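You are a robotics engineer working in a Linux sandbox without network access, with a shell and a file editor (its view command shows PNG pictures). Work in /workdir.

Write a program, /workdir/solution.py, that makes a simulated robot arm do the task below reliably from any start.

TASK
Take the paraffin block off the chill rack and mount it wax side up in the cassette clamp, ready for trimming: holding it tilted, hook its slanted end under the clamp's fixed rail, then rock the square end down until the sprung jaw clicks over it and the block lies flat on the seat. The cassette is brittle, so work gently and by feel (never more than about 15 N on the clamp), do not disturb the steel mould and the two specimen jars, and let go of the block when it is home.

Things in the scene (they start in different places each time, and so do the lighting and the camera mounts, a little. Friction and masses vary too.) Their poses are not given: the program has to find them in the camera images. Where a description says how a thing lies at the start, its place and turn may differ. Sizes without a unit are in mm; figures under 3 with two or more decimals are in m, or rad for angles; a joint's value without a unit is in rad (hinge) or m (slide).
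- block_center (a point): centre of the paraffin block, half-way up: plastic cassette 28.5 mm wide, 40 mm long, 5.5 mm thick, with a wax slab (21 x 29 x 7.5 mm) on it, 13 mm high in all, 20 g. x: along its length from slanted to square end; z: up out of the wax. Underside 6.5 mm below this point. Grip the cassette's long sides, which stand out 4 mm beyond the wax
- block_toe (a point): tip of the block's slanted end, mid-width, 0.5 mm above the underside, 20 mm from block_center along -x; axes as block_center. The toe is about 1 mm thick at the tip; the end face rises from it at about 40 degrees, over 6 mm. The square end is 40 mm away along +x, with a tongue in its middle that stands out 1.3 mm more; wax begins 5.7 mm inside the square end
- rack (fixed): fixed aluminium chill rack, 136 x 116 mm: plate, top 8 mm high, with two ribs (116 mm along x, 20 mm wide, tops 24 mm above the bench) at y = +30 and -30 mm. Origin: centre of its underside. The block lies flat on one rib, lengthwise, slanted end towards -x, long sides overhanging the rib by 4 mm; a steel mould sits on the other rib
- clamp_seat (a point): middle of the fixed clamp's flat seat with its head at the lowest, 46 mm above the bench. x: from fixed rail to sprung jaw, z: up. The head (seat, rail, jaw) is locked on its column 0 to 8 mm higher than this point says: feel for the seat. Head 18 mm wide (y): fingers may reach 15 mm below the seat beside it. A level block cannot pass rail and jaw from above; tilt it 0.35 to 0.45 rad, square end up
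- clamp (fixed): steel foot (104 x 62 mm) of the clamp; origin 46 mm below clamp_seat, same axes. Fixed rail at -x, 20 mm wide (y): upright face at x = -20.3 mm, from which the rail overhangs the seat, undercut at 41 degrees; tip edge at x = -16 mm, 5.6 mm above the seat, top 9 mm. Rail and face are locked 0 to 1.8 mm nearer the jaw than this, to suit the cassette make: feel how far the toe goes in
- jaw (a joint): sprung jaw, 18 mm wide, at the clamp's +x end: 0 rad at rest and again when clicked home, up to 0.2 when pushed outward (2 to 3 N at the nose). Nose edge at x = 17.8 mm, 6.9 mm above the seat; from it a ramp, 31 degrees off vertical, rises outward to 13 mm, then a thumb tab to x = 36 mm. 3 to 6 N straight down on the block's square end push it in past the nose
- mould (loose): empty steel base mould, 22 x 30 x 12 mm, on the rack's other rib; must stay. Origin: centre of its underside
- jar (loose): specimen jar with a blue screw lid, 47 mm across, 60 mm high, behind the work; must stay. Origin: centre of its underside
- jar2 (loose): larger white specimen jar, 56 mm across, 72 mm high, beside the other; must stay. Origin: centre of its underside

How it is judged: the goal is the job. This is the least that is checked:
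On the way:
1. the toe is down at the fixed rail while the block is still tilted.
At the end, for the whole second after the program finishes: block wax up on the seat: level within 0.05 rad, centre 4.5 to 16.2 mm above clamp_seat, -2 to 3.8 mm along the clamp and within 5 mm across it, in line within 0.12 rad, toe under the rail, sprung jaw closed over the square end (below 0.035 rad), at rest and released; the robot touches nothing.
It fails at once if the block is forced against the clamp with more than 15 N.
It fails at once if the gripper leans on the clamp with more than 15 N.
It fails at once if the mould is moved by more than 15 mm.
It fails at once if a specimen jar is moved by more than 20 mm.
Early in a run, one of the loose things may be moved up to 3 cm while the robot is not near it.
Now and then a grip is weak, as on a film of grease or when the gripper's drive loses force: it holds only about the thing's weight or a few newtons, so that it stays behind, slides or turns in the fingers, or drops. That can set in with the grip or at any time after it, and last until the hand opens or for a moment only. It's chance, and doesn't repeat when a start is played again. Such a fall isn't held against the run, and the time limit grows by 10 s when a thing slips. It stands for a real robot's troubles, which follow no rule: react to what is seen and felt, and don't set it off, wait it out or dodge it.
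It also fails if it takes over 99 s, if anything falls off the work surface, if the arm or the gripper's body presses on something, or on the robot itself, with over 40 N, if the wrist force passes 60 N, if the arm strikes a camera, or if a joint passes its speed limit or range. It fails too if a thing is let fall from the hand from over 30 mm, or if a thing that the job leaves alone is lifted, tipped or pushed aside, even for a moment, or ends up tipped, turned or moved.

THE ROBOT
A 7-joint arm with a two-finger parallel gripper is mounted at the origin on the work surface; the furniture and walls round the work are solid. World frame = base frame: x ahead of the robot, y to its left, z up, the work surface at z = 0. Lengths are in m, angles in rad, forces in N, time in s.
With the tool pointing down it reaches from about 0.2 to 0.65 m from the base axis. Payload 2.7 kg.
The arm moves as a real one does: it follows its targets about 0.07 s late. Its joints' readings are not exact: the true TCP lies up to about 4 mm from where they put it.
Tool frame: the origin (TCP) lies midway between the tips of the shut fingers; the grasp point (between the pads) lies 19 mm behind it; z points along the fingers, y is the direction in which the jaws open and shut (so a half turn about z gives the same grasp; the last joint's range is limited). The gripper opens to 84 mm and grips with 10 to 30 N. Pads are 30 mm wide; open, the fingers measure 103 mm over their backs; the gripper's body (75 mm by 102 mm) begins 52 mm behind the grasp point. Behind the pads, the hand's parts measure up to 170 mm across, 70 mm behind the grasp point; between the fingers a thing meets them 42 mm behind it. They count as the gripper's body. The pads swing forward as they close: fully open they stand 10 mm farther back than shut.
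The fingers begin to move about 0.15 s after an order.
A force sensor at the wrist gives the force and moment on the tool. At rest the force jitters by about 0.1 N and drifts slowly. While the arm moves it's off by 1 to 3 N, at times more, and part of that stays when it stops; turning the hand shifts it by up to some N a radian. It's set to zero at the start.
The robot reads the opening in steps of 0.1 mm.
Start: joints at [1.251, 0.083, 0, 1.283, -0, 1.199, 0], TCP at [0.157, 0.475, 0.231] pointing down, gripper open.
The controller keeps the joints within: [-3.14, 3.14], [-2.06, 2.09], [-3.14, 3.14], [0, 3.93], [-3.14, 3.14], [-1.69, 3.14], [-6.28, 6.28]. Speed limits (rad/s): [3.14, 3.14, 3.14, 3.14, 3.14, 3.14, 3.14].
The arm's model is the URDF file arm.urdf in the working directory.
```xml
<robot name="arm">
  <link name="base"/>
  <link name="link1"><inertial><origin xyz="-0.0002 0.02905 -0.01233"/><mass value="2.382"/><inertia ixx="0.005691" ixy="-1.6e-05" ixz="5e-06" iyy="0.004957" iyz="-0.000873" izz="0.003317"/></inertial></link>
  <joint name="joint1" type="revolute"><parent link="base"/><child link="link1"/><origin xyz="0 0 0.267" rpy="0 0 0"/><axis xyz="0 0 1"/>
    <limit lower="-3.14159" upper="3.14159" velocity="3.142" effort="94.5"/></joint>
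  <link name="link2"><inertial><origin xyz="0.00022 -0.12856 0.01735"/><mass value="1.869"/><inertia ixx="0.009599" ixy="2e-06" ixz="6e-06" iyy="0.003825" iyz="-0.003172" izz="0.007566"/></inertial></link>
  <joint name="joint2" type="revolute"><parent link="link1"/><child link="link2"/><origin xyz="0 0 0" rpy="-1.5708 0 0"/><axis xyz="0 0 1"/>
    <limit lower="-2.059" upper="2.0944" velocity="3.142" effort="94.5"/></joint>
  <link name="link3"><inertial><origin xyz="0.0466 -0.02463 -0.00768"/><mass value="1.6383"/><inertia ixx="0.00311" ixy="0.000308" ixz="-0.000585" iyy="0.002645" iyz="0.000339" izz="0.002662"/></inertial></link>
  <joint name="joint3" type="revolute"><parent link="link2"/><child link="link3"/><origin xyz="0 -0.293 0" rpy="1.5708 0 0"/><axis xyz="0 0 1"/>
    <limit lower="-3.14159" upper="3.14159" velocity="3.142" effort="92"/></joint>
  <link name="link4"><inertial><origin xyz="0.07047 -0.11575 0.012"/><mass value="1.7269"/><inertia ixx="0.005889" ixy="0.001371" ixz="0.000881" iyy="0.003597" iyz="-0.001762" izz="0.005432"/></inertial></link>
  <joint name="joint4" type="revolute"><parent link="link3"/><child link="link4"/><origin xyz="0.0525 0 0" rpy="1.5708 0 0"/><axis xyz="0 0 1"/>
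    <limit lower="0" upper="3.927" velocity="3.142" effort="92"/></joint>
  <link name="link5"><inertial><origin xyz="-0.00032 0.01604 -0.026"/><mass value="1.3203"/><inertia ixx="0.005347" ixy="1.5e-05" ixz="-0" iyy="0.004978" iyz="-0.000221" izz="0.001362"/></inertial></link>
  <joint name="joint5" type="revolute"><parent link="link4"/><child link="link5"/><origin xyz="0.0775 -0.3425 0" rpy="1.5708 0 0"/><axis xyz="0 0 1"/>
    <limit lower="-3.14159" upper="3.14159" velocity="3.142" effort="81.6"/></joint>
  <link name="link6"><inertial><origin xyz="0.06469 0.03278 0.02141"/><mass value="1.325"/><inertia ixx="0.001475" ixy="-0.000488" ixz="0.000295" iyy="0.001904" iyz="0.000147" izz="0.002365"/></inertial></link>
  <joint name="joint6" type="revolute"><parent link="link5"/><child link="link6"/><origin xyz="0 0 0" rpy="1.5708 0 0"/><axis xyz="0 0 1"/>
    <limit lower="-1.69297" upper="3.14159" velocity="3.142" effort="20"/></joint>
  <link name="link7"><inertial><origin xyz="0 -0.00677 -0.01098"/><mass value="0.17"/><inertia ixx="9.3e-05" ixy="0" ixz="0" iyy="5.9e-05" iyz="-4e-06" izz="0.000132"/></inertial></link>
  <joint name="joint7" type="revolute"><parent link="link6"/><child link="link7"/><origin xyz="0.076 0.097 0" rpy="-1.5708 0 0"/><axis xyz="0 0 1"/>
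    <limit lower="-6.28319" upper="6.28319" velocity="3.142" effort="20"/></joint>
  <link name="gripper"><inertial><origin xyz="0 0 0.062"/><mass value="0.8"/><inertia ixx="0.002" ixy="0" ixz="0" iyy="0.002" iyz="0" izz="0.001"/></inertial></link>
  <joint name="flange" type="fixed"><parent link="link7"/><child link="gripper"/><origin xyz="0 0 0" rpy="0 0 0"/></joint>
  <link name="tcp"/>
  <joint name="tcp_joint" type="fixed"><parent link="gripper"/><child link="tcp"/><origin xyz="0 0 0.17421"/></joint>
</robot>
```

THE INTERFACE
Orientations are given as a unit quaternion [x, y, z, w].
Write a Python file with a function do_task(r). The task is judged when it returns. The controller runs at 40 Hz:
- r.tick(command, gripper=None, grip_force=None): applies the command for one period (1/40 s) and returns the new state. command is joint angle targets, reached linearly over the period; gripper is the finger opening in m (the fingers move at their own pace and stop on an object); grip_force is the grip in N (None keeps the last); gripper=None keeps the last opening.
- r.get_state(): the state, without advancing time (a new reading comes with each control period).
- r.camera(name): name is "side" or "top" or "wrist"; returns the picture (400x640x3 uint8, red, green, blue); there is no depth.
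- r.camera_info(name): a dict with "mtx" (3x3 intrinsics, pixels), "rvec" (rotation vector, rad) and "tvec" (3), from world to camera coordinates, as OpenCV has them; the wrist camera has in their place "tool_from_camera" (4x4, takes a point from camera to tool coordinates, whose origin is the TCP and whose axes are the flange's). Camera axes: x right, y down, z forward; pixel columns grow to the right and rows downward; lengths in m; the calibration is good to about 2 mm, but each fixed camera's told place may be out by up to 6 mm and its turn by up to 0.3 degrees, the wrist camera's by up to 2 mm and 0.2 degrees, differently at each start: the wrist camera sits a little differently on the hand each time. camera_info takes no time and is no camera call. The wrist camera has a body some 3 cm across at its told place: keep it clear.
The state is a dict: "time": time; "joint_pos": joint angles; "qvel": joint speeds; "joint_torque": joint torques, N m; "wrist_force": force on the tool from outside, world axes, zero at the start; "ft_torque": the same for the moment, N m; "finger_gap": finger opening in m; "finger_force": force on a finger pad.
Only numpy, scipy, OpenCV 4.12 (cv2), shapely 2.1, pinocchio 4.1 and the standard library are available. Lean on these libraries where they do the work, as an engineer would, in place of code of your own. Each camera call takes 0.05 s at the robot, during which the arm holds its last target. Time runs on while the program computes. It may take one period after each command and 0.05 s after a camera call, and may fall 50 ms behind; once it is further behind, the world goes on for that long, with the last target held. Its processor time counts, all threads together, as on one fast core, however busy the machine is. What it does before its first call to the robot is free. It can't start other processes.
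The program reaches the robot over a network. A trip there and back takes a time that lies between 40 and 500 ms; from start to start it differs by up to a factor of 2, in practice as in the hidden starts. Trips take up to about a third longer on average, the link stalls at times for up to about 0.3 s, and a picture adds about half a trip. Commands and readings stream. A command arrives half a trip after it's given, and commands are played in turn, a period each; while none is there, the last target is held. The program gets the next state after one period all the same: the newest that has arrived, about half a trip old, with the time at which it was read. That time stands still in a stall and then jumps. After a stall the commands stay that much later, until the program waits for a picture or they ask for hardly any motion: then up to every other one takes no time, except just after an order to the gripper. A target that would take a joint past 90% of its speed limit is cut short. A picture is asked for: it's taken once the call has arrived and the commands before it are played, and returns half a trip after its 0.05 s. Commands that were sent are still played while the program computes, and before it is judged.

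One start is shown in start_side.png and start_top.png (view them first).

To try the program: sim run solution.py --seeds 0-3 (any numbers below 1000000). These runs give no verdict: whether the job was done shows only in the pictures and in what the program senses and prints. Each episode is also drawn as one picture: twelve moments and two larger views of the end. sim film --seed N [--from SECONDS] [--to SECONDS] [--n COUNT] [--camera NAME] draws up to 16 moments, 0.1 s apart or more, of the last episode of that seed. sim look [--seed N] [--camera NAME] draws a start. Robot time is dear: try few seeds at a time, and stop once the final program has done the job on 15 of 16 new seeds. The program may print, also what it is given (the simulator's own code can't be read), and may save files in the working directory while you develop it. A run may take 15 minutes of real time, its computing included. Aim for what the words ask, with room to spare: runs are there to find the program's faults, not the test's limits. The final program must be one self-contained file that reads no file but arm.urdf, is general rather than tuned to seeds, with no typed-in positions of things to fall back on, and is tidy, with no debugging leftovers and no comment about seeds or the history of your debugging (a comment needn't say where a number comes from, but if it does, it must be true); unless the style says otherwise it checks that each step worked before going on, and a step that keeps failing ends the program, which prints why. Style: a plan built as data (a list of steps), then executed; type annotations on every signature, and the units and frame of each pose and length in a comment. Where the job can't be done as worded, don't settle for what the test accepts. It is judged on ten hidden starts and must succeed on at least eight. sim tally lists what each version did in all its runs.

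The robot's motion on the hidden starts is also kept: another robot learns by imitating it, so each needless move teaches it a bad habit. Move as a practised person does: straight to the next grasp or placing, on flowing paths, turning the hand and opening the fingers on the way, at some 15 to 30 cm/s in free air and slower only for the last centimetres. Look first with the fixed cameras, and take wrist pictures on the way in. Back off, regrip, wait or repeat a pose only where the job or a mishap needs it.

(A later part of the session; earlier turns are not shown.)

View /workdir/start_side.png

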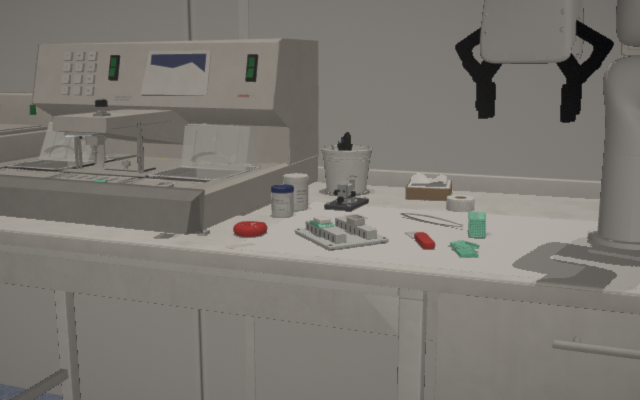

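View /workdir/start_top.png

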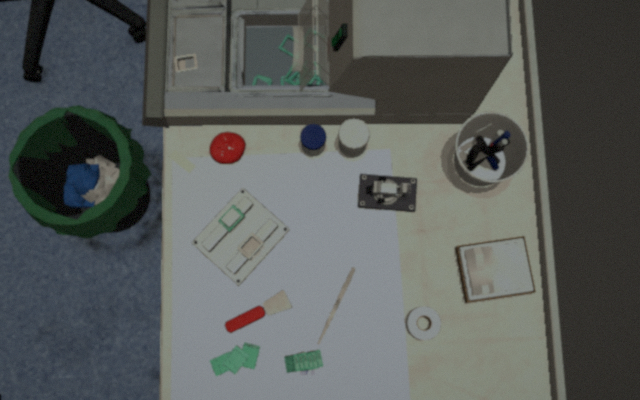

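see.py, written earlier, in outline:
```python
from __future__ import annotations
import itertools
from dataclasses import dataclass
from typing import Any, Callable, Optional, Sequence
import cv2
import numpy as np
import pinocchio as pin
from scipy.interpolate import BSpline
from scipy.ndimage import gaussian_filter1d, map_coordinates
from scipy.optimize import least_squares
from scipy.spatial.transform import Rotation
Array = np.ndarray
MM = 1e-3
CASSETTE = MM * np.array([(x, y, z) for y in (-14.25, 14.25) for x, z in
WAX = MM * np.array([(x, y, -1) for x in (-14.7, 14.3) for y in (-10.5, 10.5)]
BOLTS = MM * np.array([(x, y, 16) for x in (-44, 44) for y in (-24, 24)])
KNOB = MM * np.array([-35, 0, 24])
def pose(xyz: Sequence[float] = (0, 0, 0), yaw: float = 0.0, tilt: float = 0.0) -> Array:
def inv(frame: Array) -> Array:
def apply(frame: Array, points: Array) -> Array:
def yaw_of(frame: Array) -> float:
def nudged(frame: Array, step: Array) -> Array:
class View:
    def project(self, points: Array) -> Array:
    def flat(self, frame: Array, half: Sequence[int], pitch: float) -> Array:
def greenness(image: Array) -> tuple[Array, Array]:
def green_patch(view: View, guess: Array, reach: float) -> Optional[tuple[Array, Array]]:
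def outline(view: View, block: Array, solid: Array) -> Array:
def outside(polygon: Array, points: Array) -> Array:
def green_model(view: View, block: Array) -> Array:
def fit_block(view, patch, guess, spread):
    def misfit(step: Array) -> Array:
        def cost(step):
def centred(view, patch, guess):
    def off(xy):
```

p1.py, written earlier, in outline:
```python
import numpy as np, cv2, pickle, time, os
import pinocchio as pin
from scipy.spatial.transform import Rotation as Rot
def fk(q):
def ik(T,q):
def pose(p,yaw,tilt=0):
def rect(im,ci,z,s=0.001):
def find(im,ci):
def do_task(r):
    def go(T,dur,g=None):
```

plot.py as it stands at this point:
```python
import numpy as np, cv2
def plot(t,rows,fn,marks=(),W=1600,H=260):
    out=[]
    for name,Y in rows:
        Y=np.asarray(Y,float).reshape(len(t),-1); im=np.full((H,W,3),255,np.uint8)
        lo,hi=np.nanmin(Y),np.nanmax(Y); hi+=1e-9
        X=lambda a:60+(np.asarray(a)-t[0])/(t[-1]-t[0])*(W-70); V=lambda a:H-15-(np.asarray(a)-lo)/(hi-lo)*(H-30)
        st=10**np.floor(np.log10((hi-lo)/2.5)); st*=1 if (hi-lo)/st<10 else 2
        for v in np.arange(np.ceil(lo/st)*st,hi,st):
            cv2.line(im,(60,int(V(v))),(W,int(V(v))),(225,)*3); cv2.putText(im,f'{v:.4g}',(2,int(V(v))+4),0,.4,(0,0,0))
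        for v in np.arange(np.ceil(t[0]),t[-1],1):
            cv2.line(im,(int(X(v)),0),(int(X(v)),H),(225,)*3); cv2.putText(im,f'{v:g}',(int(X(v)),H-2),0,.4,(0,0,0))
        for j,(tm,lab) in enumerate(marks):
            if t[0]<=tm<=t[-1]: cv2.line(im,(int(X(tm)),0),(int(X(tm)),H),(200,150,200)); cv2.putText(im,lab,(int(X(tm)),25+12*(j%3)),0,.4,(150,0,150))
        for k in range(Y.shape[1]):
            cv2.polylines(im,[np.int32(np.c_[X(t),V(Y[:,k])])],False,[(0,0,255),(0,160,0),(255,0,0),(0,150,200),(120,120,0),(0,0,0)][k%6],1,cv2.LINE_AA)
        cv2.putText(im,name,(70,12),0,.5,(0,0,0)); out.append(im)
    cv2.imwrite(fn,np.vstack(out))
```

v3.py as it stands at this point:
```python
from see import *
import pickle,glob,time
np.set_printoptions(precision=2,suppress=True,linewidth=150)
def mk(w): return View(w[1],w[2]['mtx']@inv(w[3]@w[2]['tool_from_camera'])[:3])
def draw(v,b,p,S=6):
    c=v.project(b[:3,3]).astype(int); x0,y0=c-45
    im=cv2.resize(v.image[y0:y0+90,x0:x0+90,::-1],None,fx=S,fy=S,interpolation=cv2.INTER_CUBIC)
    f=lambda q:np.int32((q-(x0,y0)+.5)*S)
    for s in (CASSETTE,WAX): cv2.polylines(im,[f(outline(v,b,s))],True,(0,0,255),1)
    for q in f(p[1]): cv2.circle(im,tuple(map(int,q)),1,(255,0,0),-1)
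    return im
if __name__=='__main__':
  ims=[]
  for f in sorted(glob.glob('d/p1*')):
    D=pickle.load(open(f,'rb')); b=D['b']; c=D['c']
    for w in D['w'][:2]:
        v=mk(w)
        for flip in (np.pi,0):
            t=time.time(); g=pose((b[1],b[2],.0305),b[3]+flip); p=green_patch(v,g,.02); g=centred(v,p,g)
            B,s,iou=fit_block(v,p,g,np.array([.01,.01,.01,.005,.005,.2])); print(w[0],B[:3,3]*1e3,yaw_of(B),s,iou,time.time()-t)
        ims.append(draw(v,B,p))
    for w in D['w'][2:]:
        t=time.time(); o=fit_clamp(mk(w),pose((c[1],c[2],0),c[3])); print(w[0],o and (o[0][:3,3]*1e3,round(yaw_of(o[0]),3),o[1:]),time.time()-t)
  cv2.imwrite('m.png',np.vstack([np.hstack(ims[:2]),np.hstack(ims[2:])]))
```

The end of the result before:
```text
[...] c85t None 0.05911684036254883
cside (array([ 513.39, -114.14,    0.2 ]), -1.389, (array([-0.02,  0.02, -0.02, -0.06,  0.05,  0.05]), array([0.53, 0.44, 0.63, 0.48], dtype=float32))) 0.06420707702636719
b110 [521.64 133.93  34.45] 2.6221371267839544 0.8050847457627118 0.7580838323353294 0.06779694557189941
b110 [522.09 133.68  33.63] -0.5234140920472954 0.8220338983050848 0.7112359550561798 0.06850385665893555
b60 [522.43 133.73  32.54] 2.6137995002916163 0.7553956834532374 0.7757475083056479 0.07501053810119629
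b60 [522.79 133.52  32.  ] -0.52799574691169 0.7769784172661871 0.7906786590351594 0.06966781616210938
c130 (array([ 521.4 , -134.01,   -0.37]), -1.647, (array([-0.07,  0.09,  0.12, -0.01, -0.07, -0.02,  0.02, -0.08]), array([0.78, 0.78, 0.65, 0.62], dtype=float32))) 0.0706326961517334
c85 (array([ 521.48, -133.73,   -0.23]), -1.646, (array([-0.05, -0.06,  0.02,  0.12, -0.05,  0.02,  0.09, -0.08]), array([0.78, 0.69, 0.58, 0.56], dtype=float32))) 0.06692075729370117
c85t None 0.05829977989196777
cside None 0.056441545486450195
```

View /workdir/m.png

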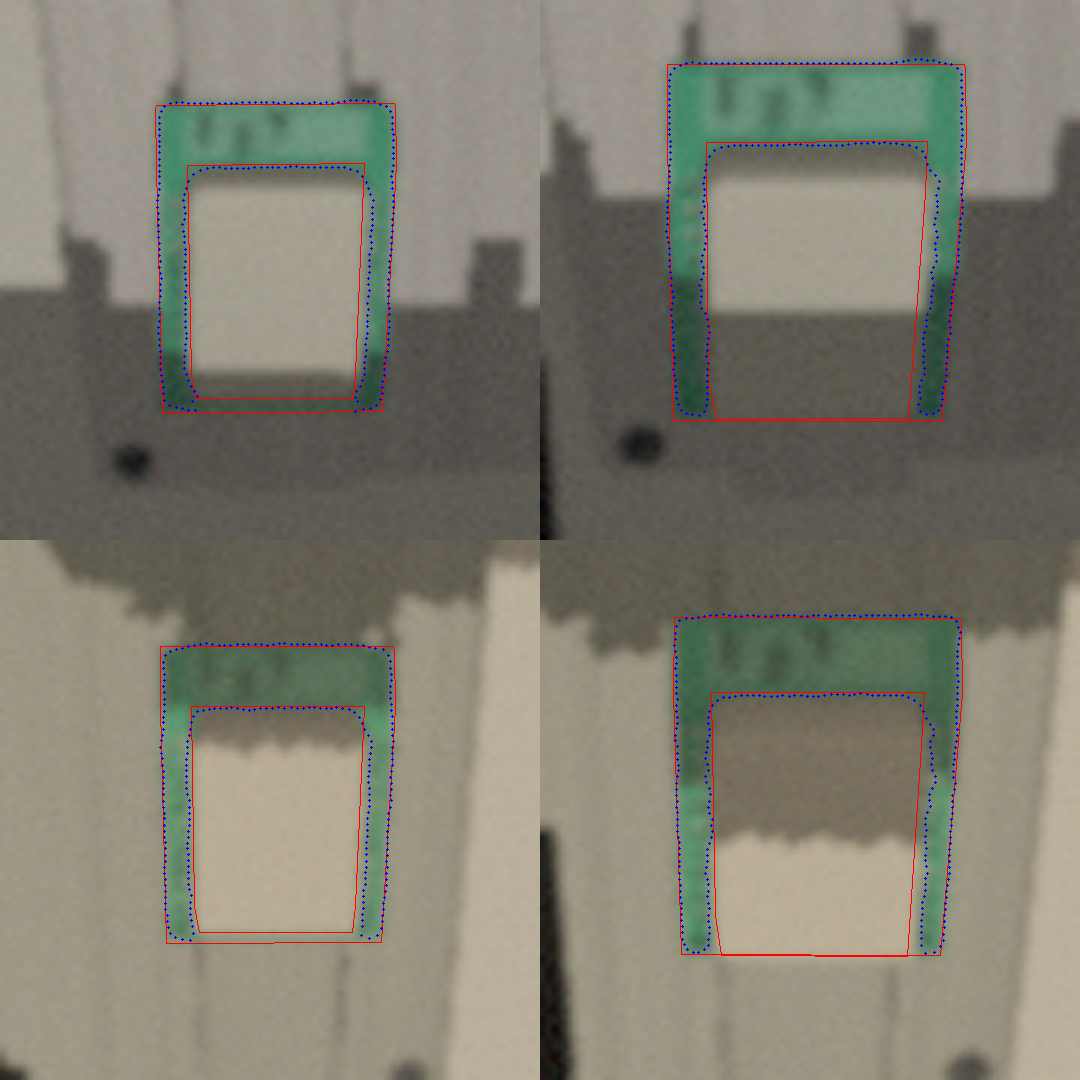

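```bash
cd /workdir; cat > p2.py <<'E'
import sys; sys.path.insert(0,'/workdir')
from see import *
from p1 import fk,ik,find
import pickle,time
FL=np.diag([-1.,1,-1,1])
def do_task(r):
    np.set_printoptions(precision=4,suppress=True)
    D={'w':[],'log':[],'marks':[]}
    D['top']=(r.camera('top'),r.camera_info('top'))
    b,c=find(*D['top']); D['b']=b; D['c']=c
    q=np.array(r.get_state()['joint_pos'])
    def tick(qq,g=None,f=None):
        s=r.tick(qq,g,f); D['log'].append((qq,s)); return s
    def hold(n,g=None,f=None): return np.mean([tick(q,g,f)['wrist_force'] for i in range(n)][-6:],0)
    def go(T,dur,g=None):
        nonlocal q
        q1=ik(T,q); n=int(dur*40)
        for i in range(n):
            s=(i+1)/n; s=s**3*(10-15*s+6*s*s); tick(q+(q1-q)*s,g)
        q=q1; hold(12)
    def snap(tag):
        im=r.camera('wrist'); w=(tag,im,r.camera_info('wrist'),fk(r.get_state()['joint_pos'])); D['w'].append(w)
        return View(w[1],w[2]['mtx']@inv(w[3]@w[2]['tool_from_camera'])[:3])
    def mark(s): D['marks'].append((len(D['log']),s))
    try:
        go(pose([b[1],b[2],.07],b[3]+np.pi)@FL,2.5,0.05); snap('rev')
        go(pose([b[1],b[2],.07],b[3])@FL,2.5); v=snap('b70')
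        g=pose((b[1],b[2],.0305),b[3]); p=green_patch(v,g,.02); g=centred(v,p,g)
        B,_,_=fit_block(v,p,g,np.array([.01,.01,.0002,.002,.002,.2])); print(B)
        B=pose(B[:3,3],yaw_of(B)); G=pose((0,0,-.0135))@FL
        go(B@G,1.2); snap('pre'); mark('close'); hold(40,0.0,20); snap('grip'); print(r.get_state())
        go(pose((0,0,.085))@B@G,1.2); snap('lift')
        C=pose((c[1],c[2],0),c[3]); TOE=pose((-.02,0,-.0065))
        def at(x,z,t): return C@pose((x,0,.046+z),0,t)@inv(TOE)@G
        go(at(-.0105,.065,0),2); v=snap('c0'); C=fit_clamp(v,C)[0]; print(C)
        go(at(-.0105,.055,.2),1); snap('c2')
        go(at(-.0105,.045,.43),1); snap('c4')
        go(at(-.0105,.013,.43),1); snap('near'); f0=hold(12); mark('down')
        z=.013; x=-.0105
        while z>-.003:
            z-=.002/40; q=ik(at(x,z,.43),q); s=tick(q)
            if s['wrist_force'][2]-f0[2]>1.2: break
        mark('hit'); print('z',z,hold(25)-f0)
        for i in range(5):
            f=hold(1)-f0
            if f[2]>6: break
            z-=.0002; q=ik(at(x,z,.43),q); print(z,hold(20)-f0)
        while hold(14)[2]-f0[2]>2: z+=.0002; q=ik(at(x,z,.43),q)
        mark('slide'); snap('down')
        while x>-.021:
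            x-=.002/40; q=ik(at(x,z,.43),q); s=tick(q)
            if (s['wrist_force']-f0)@C[:3,0]>3.5 or np.linalg.norm(s['wrist_force']-f0)>7: break
        mark('rail'); print('x',x,C[:3,:3].T@(hold(25)-f0)); snap('rail')
        t=.43
        while t>0:
            t-=.06/40; q=ik(at(x,z,t),q); f=C[:3,:3].T@(tick(q)['wrist_force']-f0)
            z+=.0001*(f[2]-np.clip(f[2],2,6))/40; x+=.0001*(f[0]-np.clip(f[0],0,3))/40
            if np.linalg.norm(f)>11: break
        mark('rocked'); print(t,x,z,C[:3,:3].T@(hold(25)-f0)); snap('home'); hold(30,.045); snap('open')
        go(pose((0,0,.04))@fk(q),1); snap('end'); D['C']=C; D['f0']=f0
    finally:
        pickle.dump(D,open(f'/workdir/d/p2_{time.time():.2f}.pkl','wb'))
E
sim run p2.py --seeds 4; cat > v4.py <<'E'
from see import *
from p1 import fk
from plot import plot
import pickle,glob
D=pickle.load(open(sorted(glob.glob('d/p2*'))[-1],'rb'))
ims=[cv2.resize(w[1][90:290,240:440,::-1],None,fx=2.25,fy=2.25,interpolation=cv2.INTER_CUBIC) for w in D['w']]
while len(ims)%4: ims.append(ims[0]*0)
cv2.imwrite('m0.png',np.vstack([np.hstack(ims[i:i+4]) for i in range(0,len(ims),4)]))
i0=D['marks'][1][0]; L=D['log'][i0:]; t=np.arange(len(L))/40; C=D['C']; R=C[:3,:3]
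G=pose((0,0,-.0135))@np.diag([-1.,1,-1,1]); toe=lambda q:(inv(C)@fk(q)@inv(G)@[-.02,0,-.0065,1])[:3]*1e3-(0,0,46)
a=np.array([toe(q) for q,s in L]); b=np.array([toe(s['joint_pos']) for q,s in L])
plot(t,[('F',[R.T@(s['wrist_force']-D['f0']) for q,s in L]),('M',[R.T@s['ft_torque'] for q,s in L]),('x',np.c_[a[:,0],b[:,0]]),('z',np.c_[a[:,2],b[:,2]]),('err',a-b),('ff',[s['finger_force'] for q,s in L])],'m.png',[((i-i0)/40,s) for i,s in D['marks']],H=230)
E
python3 v4.py
```

View /workdir/m0.png

View /workdir/m.png

```text
seed 4: ran (47.08 s, 0.23 s of it while the program computed)
  peaks (forces smoothed over 0.04 s; joint_speed as a share of its limit): {'wrist_N': 7.23, 'joint_speed': 0.75}
  printed:
    [[ 0.9024  0.4309  0.0001  0.4801]
     [-0.4309  0.9024  0.      0.1946]
     [-0.     -0.0001  1.      0.0305]
     [ 0.      0.      0.      1.    ]]
    {'time': 10.5833, 'joint_pos': array([ 0.3851,  0.4328,  0.    ,  1.0942, -0.    ,  0.6611, -2.311 ]), 'qvel': array([ 0.0008,  0.0009,  0.0005, -0.0004,  0.0002,  0.0006,  0.0001]), 'joint_torque': array([ -0.0529, -25.3208,  -0.2774,  12.9521,   0.0479,  -1.5178,
             0.0032]), 'wrist_force': array([ 0.7928, -0.3989,  0.4062]), 'ft_torque': array([ 0.0075, -0.002 , -0.0142]), 'finger_force': 21.028684187585895, 'finger_gap': 0.027648}
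    [[-0.0094  1.      0.      0.5011]
     [-1.     -0.0094  0.     -0.1131]
     [ 0.      0.      1.     -0.0031]
     [ 0.      0.      0.      1.    ]]
    z 0.007100000000000035 [-2.4625  0.5911  4.0685]
    0.0069000000000000354 [-2.8259  0.5658  4.8826]
    0.006700000000000036 [-3.2308  0.7117  5.661 ]
    0.006500000000000036 [-3.7454  0.8892  6.7743]
    x -0.018950000000000064 [ 4.8908  1.8353 -1.0133]
    -0.0005000000000003712 -0.01878633994027848 0.007152585741551377 [-0.2106 -1.1441  2.2644]
seed 4 drawn, picture: /workdir/pics/film_5_4.png
1 run
```

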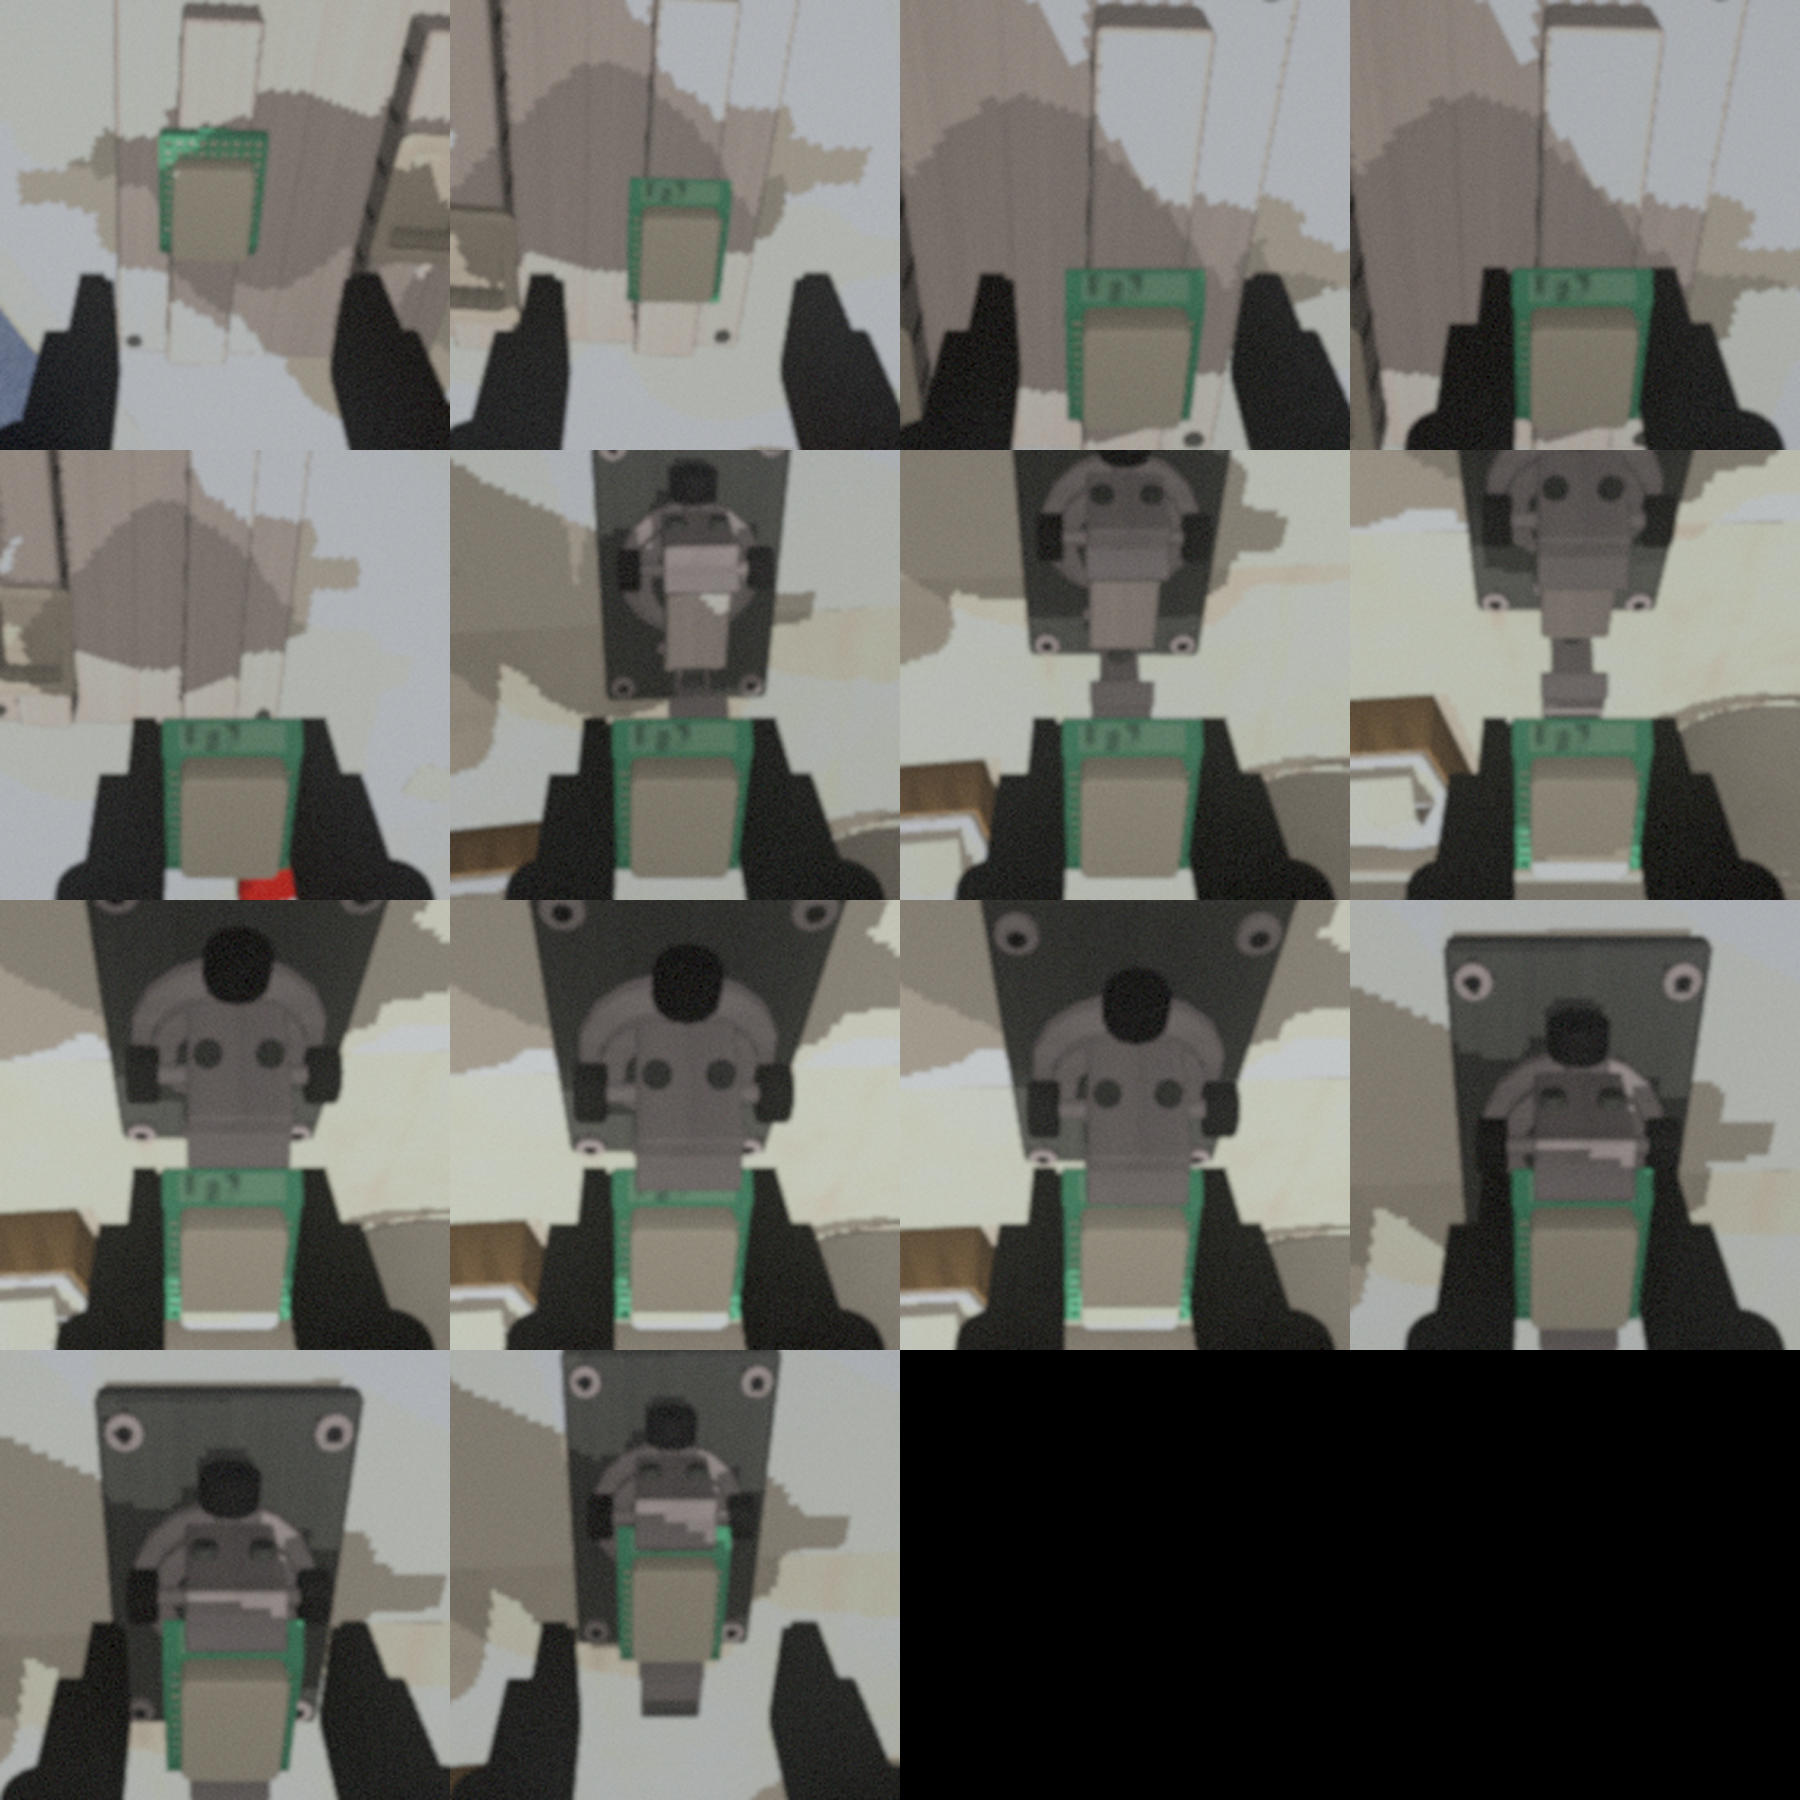

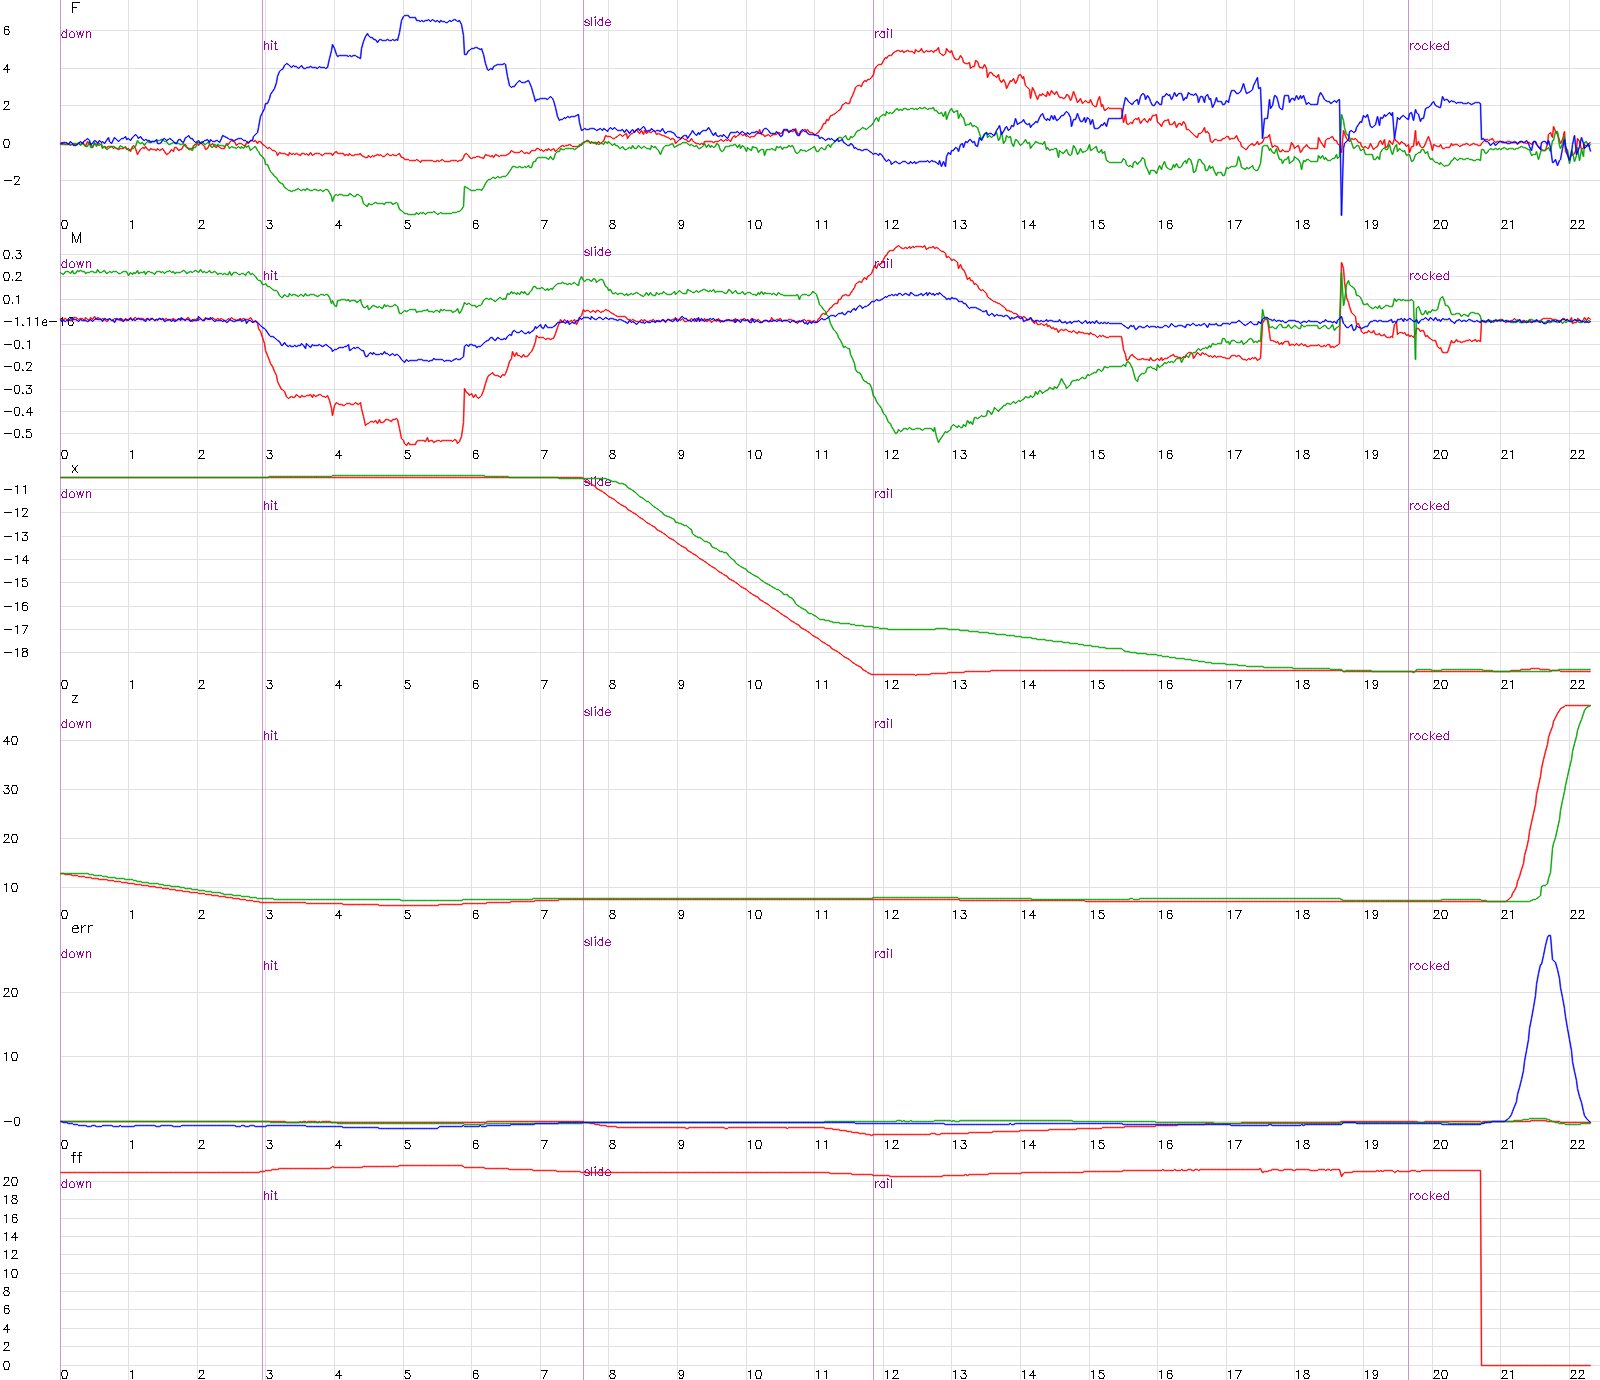

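View /workdir/pics/film_5_4.png

```bash
cd /workdir; cat > v5.py <<'E'
from v3 import *
D=pickle.load(open(sorted(glob.glob('d/p2*'))[-1],'rb')); b=D['b']
ims=[];ex=[]
for w in D['w'][:4]:
    v=mk(w); g=pose((.4801,.1946,.0275),-.445); p=green_patch(v,g,.02); g=centred(v,p,g)
    B,s,iou=fit_block(v,p,g,np.array([.01,.01,.01,.005,.005,.2])); print(w[0],B[:3,3]*1e3,yaw_of(B),s,iou)
    ims.append(draw(v,B,p,5))
    c=v.project(B[:3,3]).astype(int); x0,y0=c-45
    e=greenness(v.image)[0][y0:y0+90,x0:x0+90]
    ex.append(cv2.cvtColor(cv2.resize(np.uint8(np.clip(e*3+40,0,255)),None,fx=5,fy=5,interpolation=cv2.INTER_CUBIC),8))
raw=[]
for w in D['w'][:4]:
    v=mk(w); c=v.project(B[:3,3]).astype(int); x0,y0=c-45
    raw.append(cv2.resize(cv2.convertScaleAbs(v.image[y0:y0+90,x0:x0+90,::-1],alpha=1.6),None,fx=5,fy=5,interpolation=cv2.INTER_CUBIC))
cv2.imwrite('m.png',np.vstack([np.hstack(ims),np.hstack(ex),np.hstack(raw)]))
E
python3 v5.py
```

View /workdir/m.png

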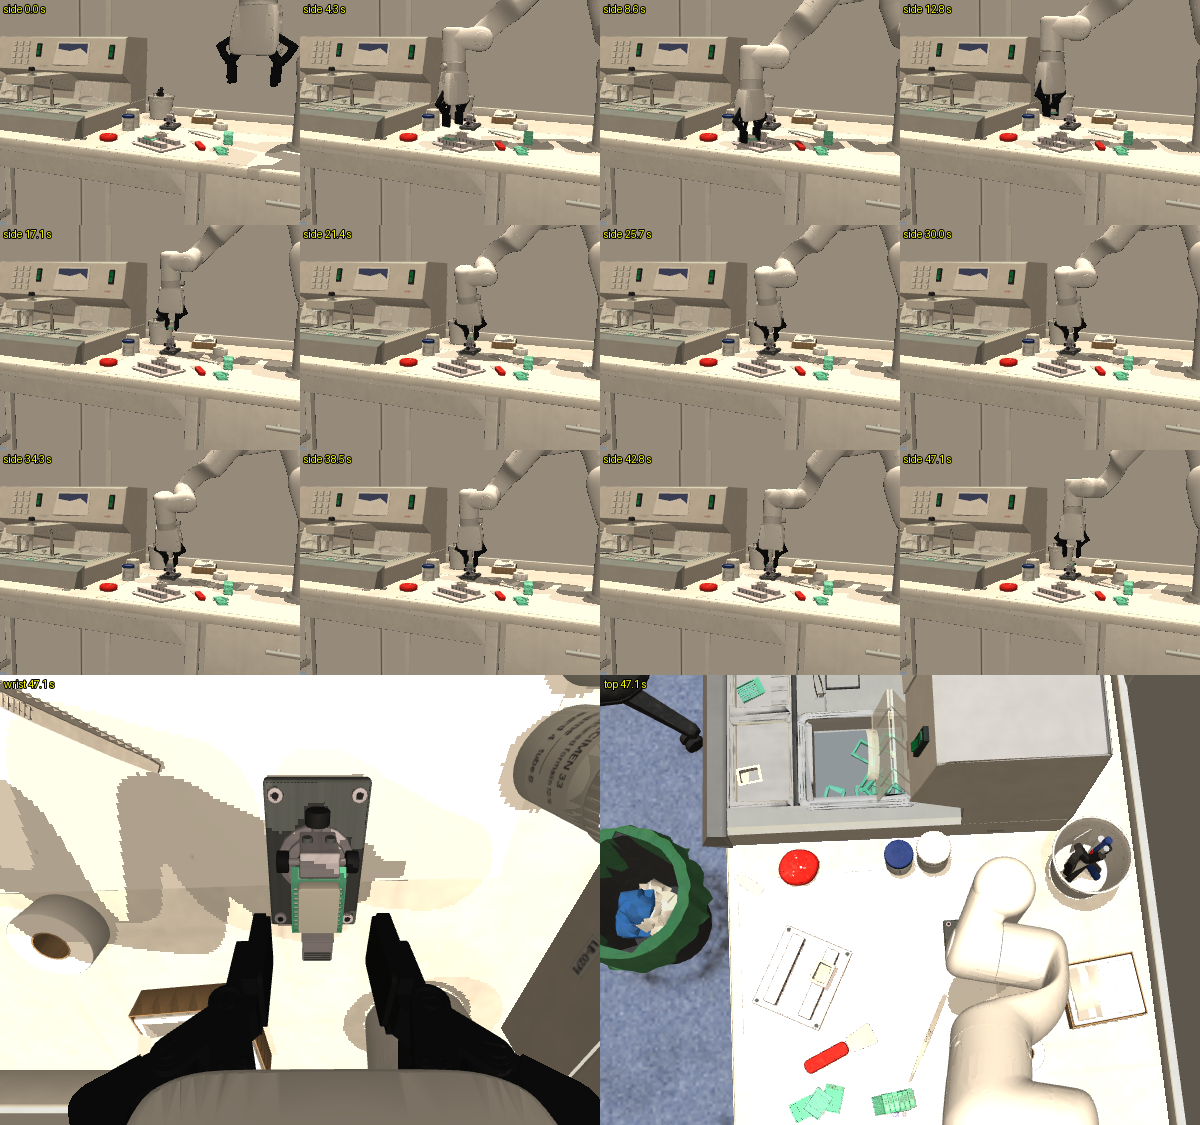

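```text
rev [479.6  195.95  30.04] -0.44541007253018683 0.7352941176470589 0.7422680412371134
b70 [480.64 194.41  29.51] -0.4455908324676457 0.8571428571428571 0.7373271889400922
pre [480.66 194.45  29.48] -0.4502051855426042 0.8502994011976048 0.8118918918918919
grip [479.64 194.4   30.71] -0.44804053640413477 0.8402366863905325 0.8901273885350318
```

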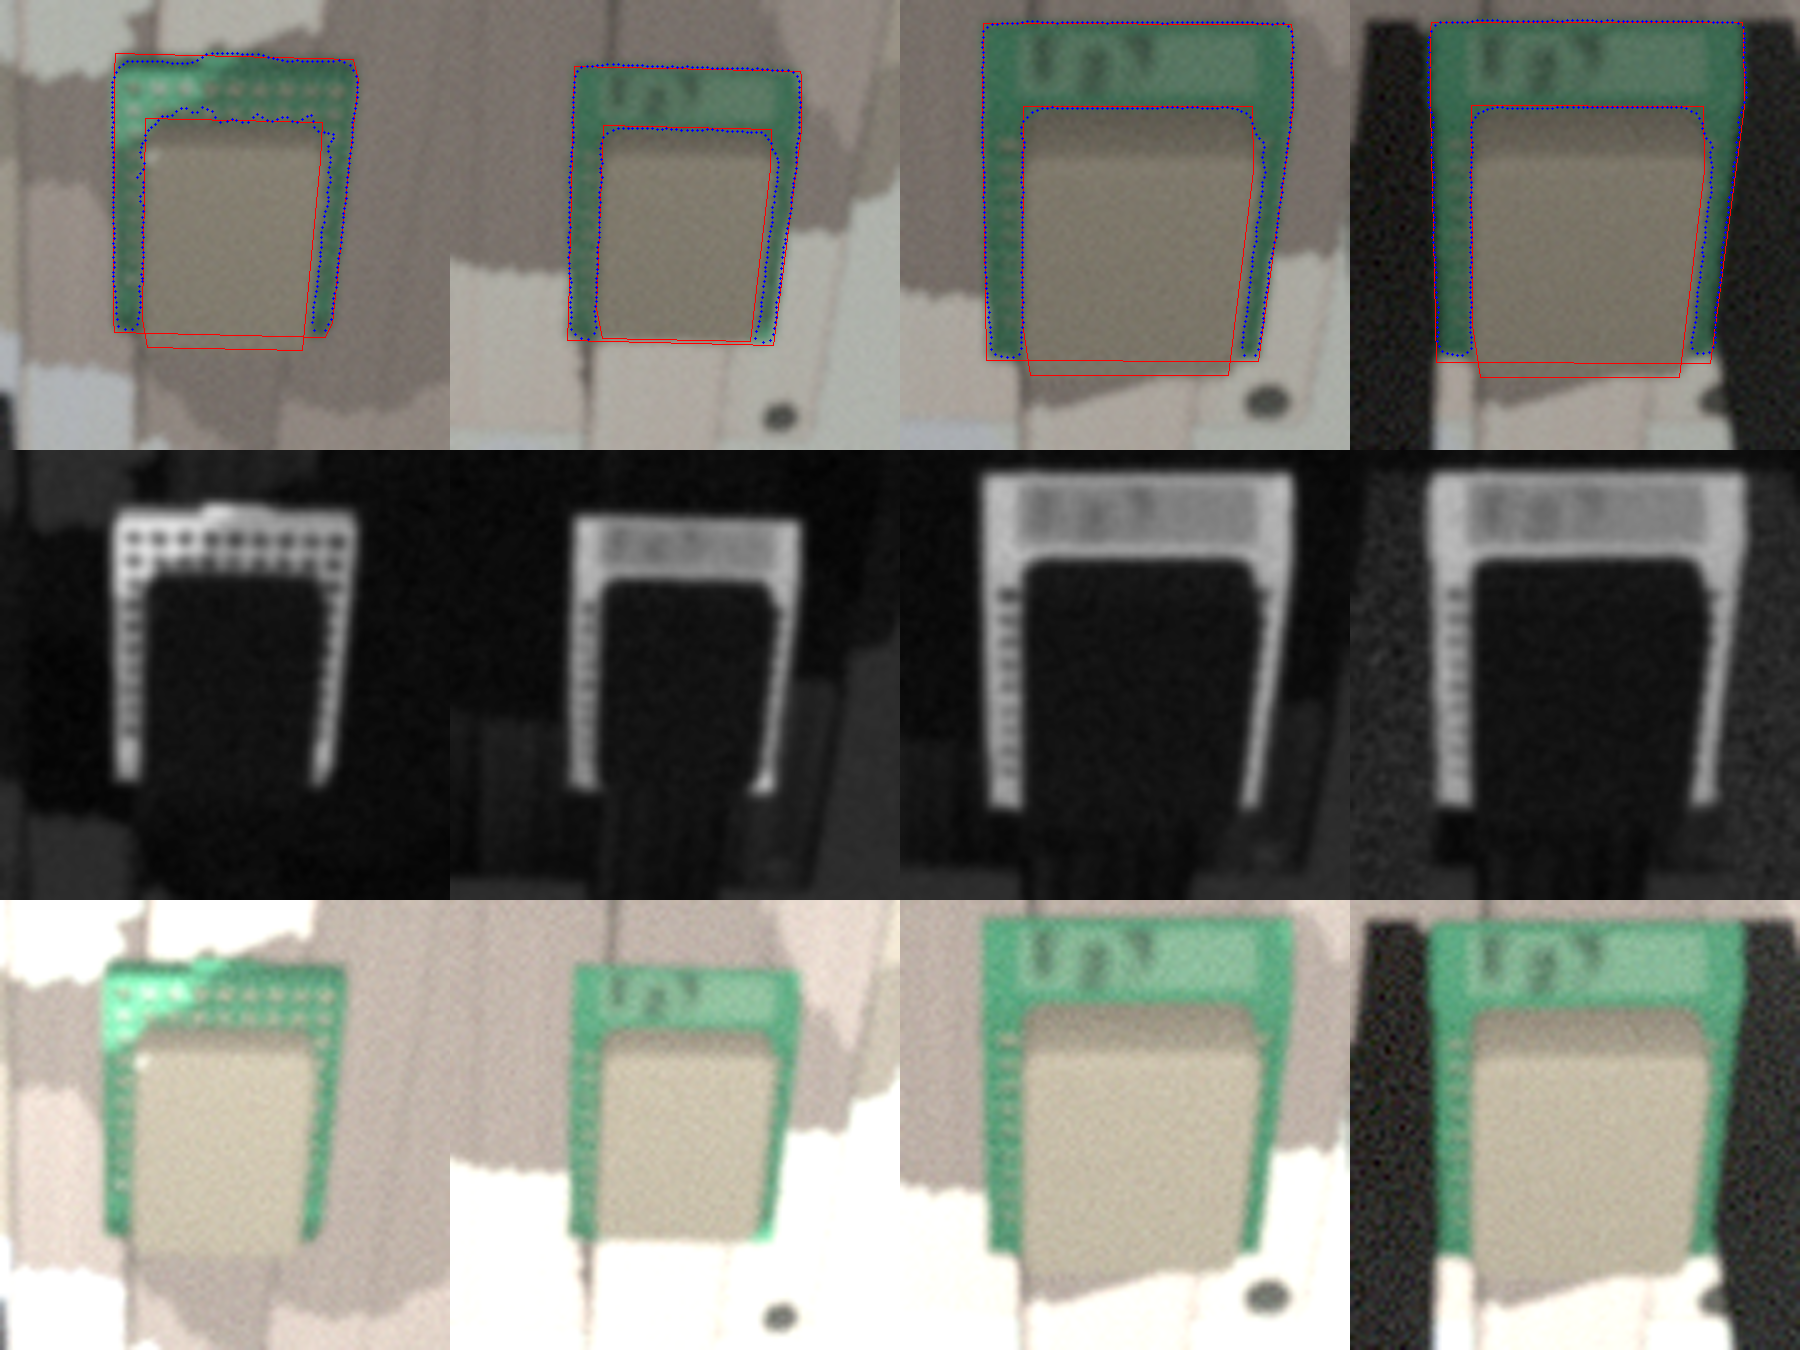

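```bash
cd /workdir; cat > v6.py <<'E'
from v3 import *
import see
S=[]
for f in sorted(glob.glob('d/p[12]*')):
    D=pickle.load(open(f,'rb')); b=D['b']; c=D['c']; W={w[0]:w for w in D['w']}
    for k in ('c130','c0','c2','c4'):
        if k in W:
            o=fit_clamp(mk(W[k]),pose((c[1],c[2],0),c[3])); print(k,o and (o[0][:3,3]*1e3,round(yaw_of(o[0]),3),o[1:]))
            if k in('c130','c0'): dz=o[0][2,3]
    for k in ('b110','b60','b70','pre','grip','rev'):
        if k in W:
            v=mk(W[k]); g=pose((b[1],b[2],.0305+dz),b[3]); p=green_patch(v,g,.02); g=centred(v,p,g)
            B,_,_=fit_block(v,p,g,np.array([.01,.01,.0001,.001,.001,.2])); S.append((k,v,p,B,dz))
def model(m):
    c=MM*np.array([(x,y,z) for y in (-14.25-m[0],14.25+m[0]) for x,z in ((-20,-6.5),(-20,-5.5),(-14.6,-1),(20+m[1],-1),(20+m[1],-6.5))])
    w=MM*np.array([(x,y,-1) for x in (-14.7+m[2],14.3) for y in (-10.5-m[3],10.5+m[3])]+[(x,y,6.5) for x in (-13.7,13.3) for y in (-10.5-m[4],10.5+m[4])])
    return c,w
T=[s for s in S if s[0] not in('grip',)]
def res(x):
    c,w=model(x[:5]); o=[]
    for i,(k,v,p,B,dz) in enumerate(T):
        d=x[5+3*i:8+3*i]; b=B@pose((d[0]*MM,d[1]*MM,0),d[2]*.01)
        o.append(np.maximum(outside(outline(v,b,c),p[1]),-outside(outline(v,b,w),p[1])))
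    return np.concatenate(o)
s=least_squares(res,np.zeros(5+3*len(T)),loss='cauchy',f_scale=.5); print(s.x[:5],np.median(abs(s.fun)))
see.CASSETTE,see.WAX=model(s.x[:5])
for k,v,p,B,dz in S:
    b,sc,iou=fit_block(v,p,B,np.array([.01,.01,.01,.001,.001,.2])); b2,_,_=fit_block(v,p,B,np.array([.01,.01,.01,.2,.2,.2]))
    o=[]
    for blur in (0.01,1.0):
        e=greenness(cv2.GaussianBlur(v.image,(0,0),blur))[0]
        e=e+np.random.randn(*e.shape)*blur*.7
        F=b if k!='rev' else b@pose(yaw=np.pi)
        y=np.arange(-12,12,.25); best=0
        for x in np.arange(-20,-15.9,.5):
            px=v.project(apply(F,MM*np.c_[x+0*y,y,0*y-1])); row=map_coordinates(e,(px[:,1],px[:,0]),order=3)
            row=row/gaussian_filter1d(row,8)-1
            best=max(best,abs(np.mean(row*np.exp(2j*np.pi*y/3)))*2)
        o.append(round(best,3))
    print(k,(inv(B)@b)[:3,3]*1e3,round(sc,2),round(iou,2),'free',(inv(B)@b2)[:3,3]*1e3,pin.log3((inv(B)@b2)[:3,:3]),o)
E
python3 v6.py; for s in $(seq 10 45); do sim look --seed $s --camera top >/dev/null; done; ls pics | wc -l
```

```text
c130 (array([ 512.56, -115.5 ,   -0.48]), -1.391, (array([ 0.06,  0.03, -0.02, -0.06, -0.01,  0.06, -0.04, -0.02]), array([0.87, 0.83, 0.57, 0.6 ], dtype=float32)))
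c130 (array([ 521.4 , -134.01,   -0.37]), -1.647, (array([-0.07,  0.09,  0.12, -0.01, -0.07, -0.02,  0.02, -0.08]), array([0.78, 0.78, 0.65, 0.62], dtype=float32)))
c0 (array([ 501.09, -113.06,   -3.06]), -1.58, (array([ 0.08,  0.01, -0.06, -0.04, -0.03,  0.05]), array([0.88, 0.83, 0.66, 0.36], dtype=float32)))
c2 (array([ 501.35, -113.1 ,   -2.56]), -1.58, (array([ 0.05,  0.16,  0.05, -0.13, -0.13,  0.01,  0.01, -0.06]), array([0.83, 0.85, 0.53, 0.53], dtype=float32)))
c4 None
[ 0.15 -0.08  0.64 -0.26  0.45] 0.17511090438193833
b110 [-0.72 -0.01  1.19] 1.0 0.81 free [-0.58  0.    0.95] [ 0.   -0.02 -0.  ] [np.float64(0.007), np.float64(0.01)]
b60 [-0.4   0.09  0.42] 1.0 0.89 free [-0.45  0.07  0.49] [-0.01  0.    0.  ] [np.float64(0.012), np.float64(0.007)]
b110 [-0.53  0.03  0.57] 1.0 0.75 free [-0.53  0.02  0.59] [-0. -0.  0.] [np.float64(0.006), np.float64(0.018)]
b60 [-0.02  0.08 -0.24] 1.0 0.83 free [ 0.2   0.08 -0.39] [-0.01 -0.02  0.  ] [np.float64(0.018), np.float64(0.019)]
b70 [ 0.21  0.04 -0.72] 1.0 0.8 free [ 0.31  0.04 -0.76] [-0.   -0.02 -0.  ] [np.float64(0.016), np.float64(0.018)]
pre [-0.22  0.07  0.05] 1.0 0.87 free [-0.23  0.06  0.08] [-0.01 -0.    0.  ] [np.float64(0.02), np.float64(0.015)]
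grip [-0.59  0.03  0.57] 1.0 0.89 free [-0.67  0.03  0.63] [-0.    0.01  0.01] [np.float64(0.023), np.float64(0.018)]
rev [ 0.04 -0.05 -0.04] 0.88 0.8 free [ 0.13 -0.03  0.1 ] [ 0.01 -0.01  0.  ] [np.float64(0.274), np.float64(0.099)]
49
```

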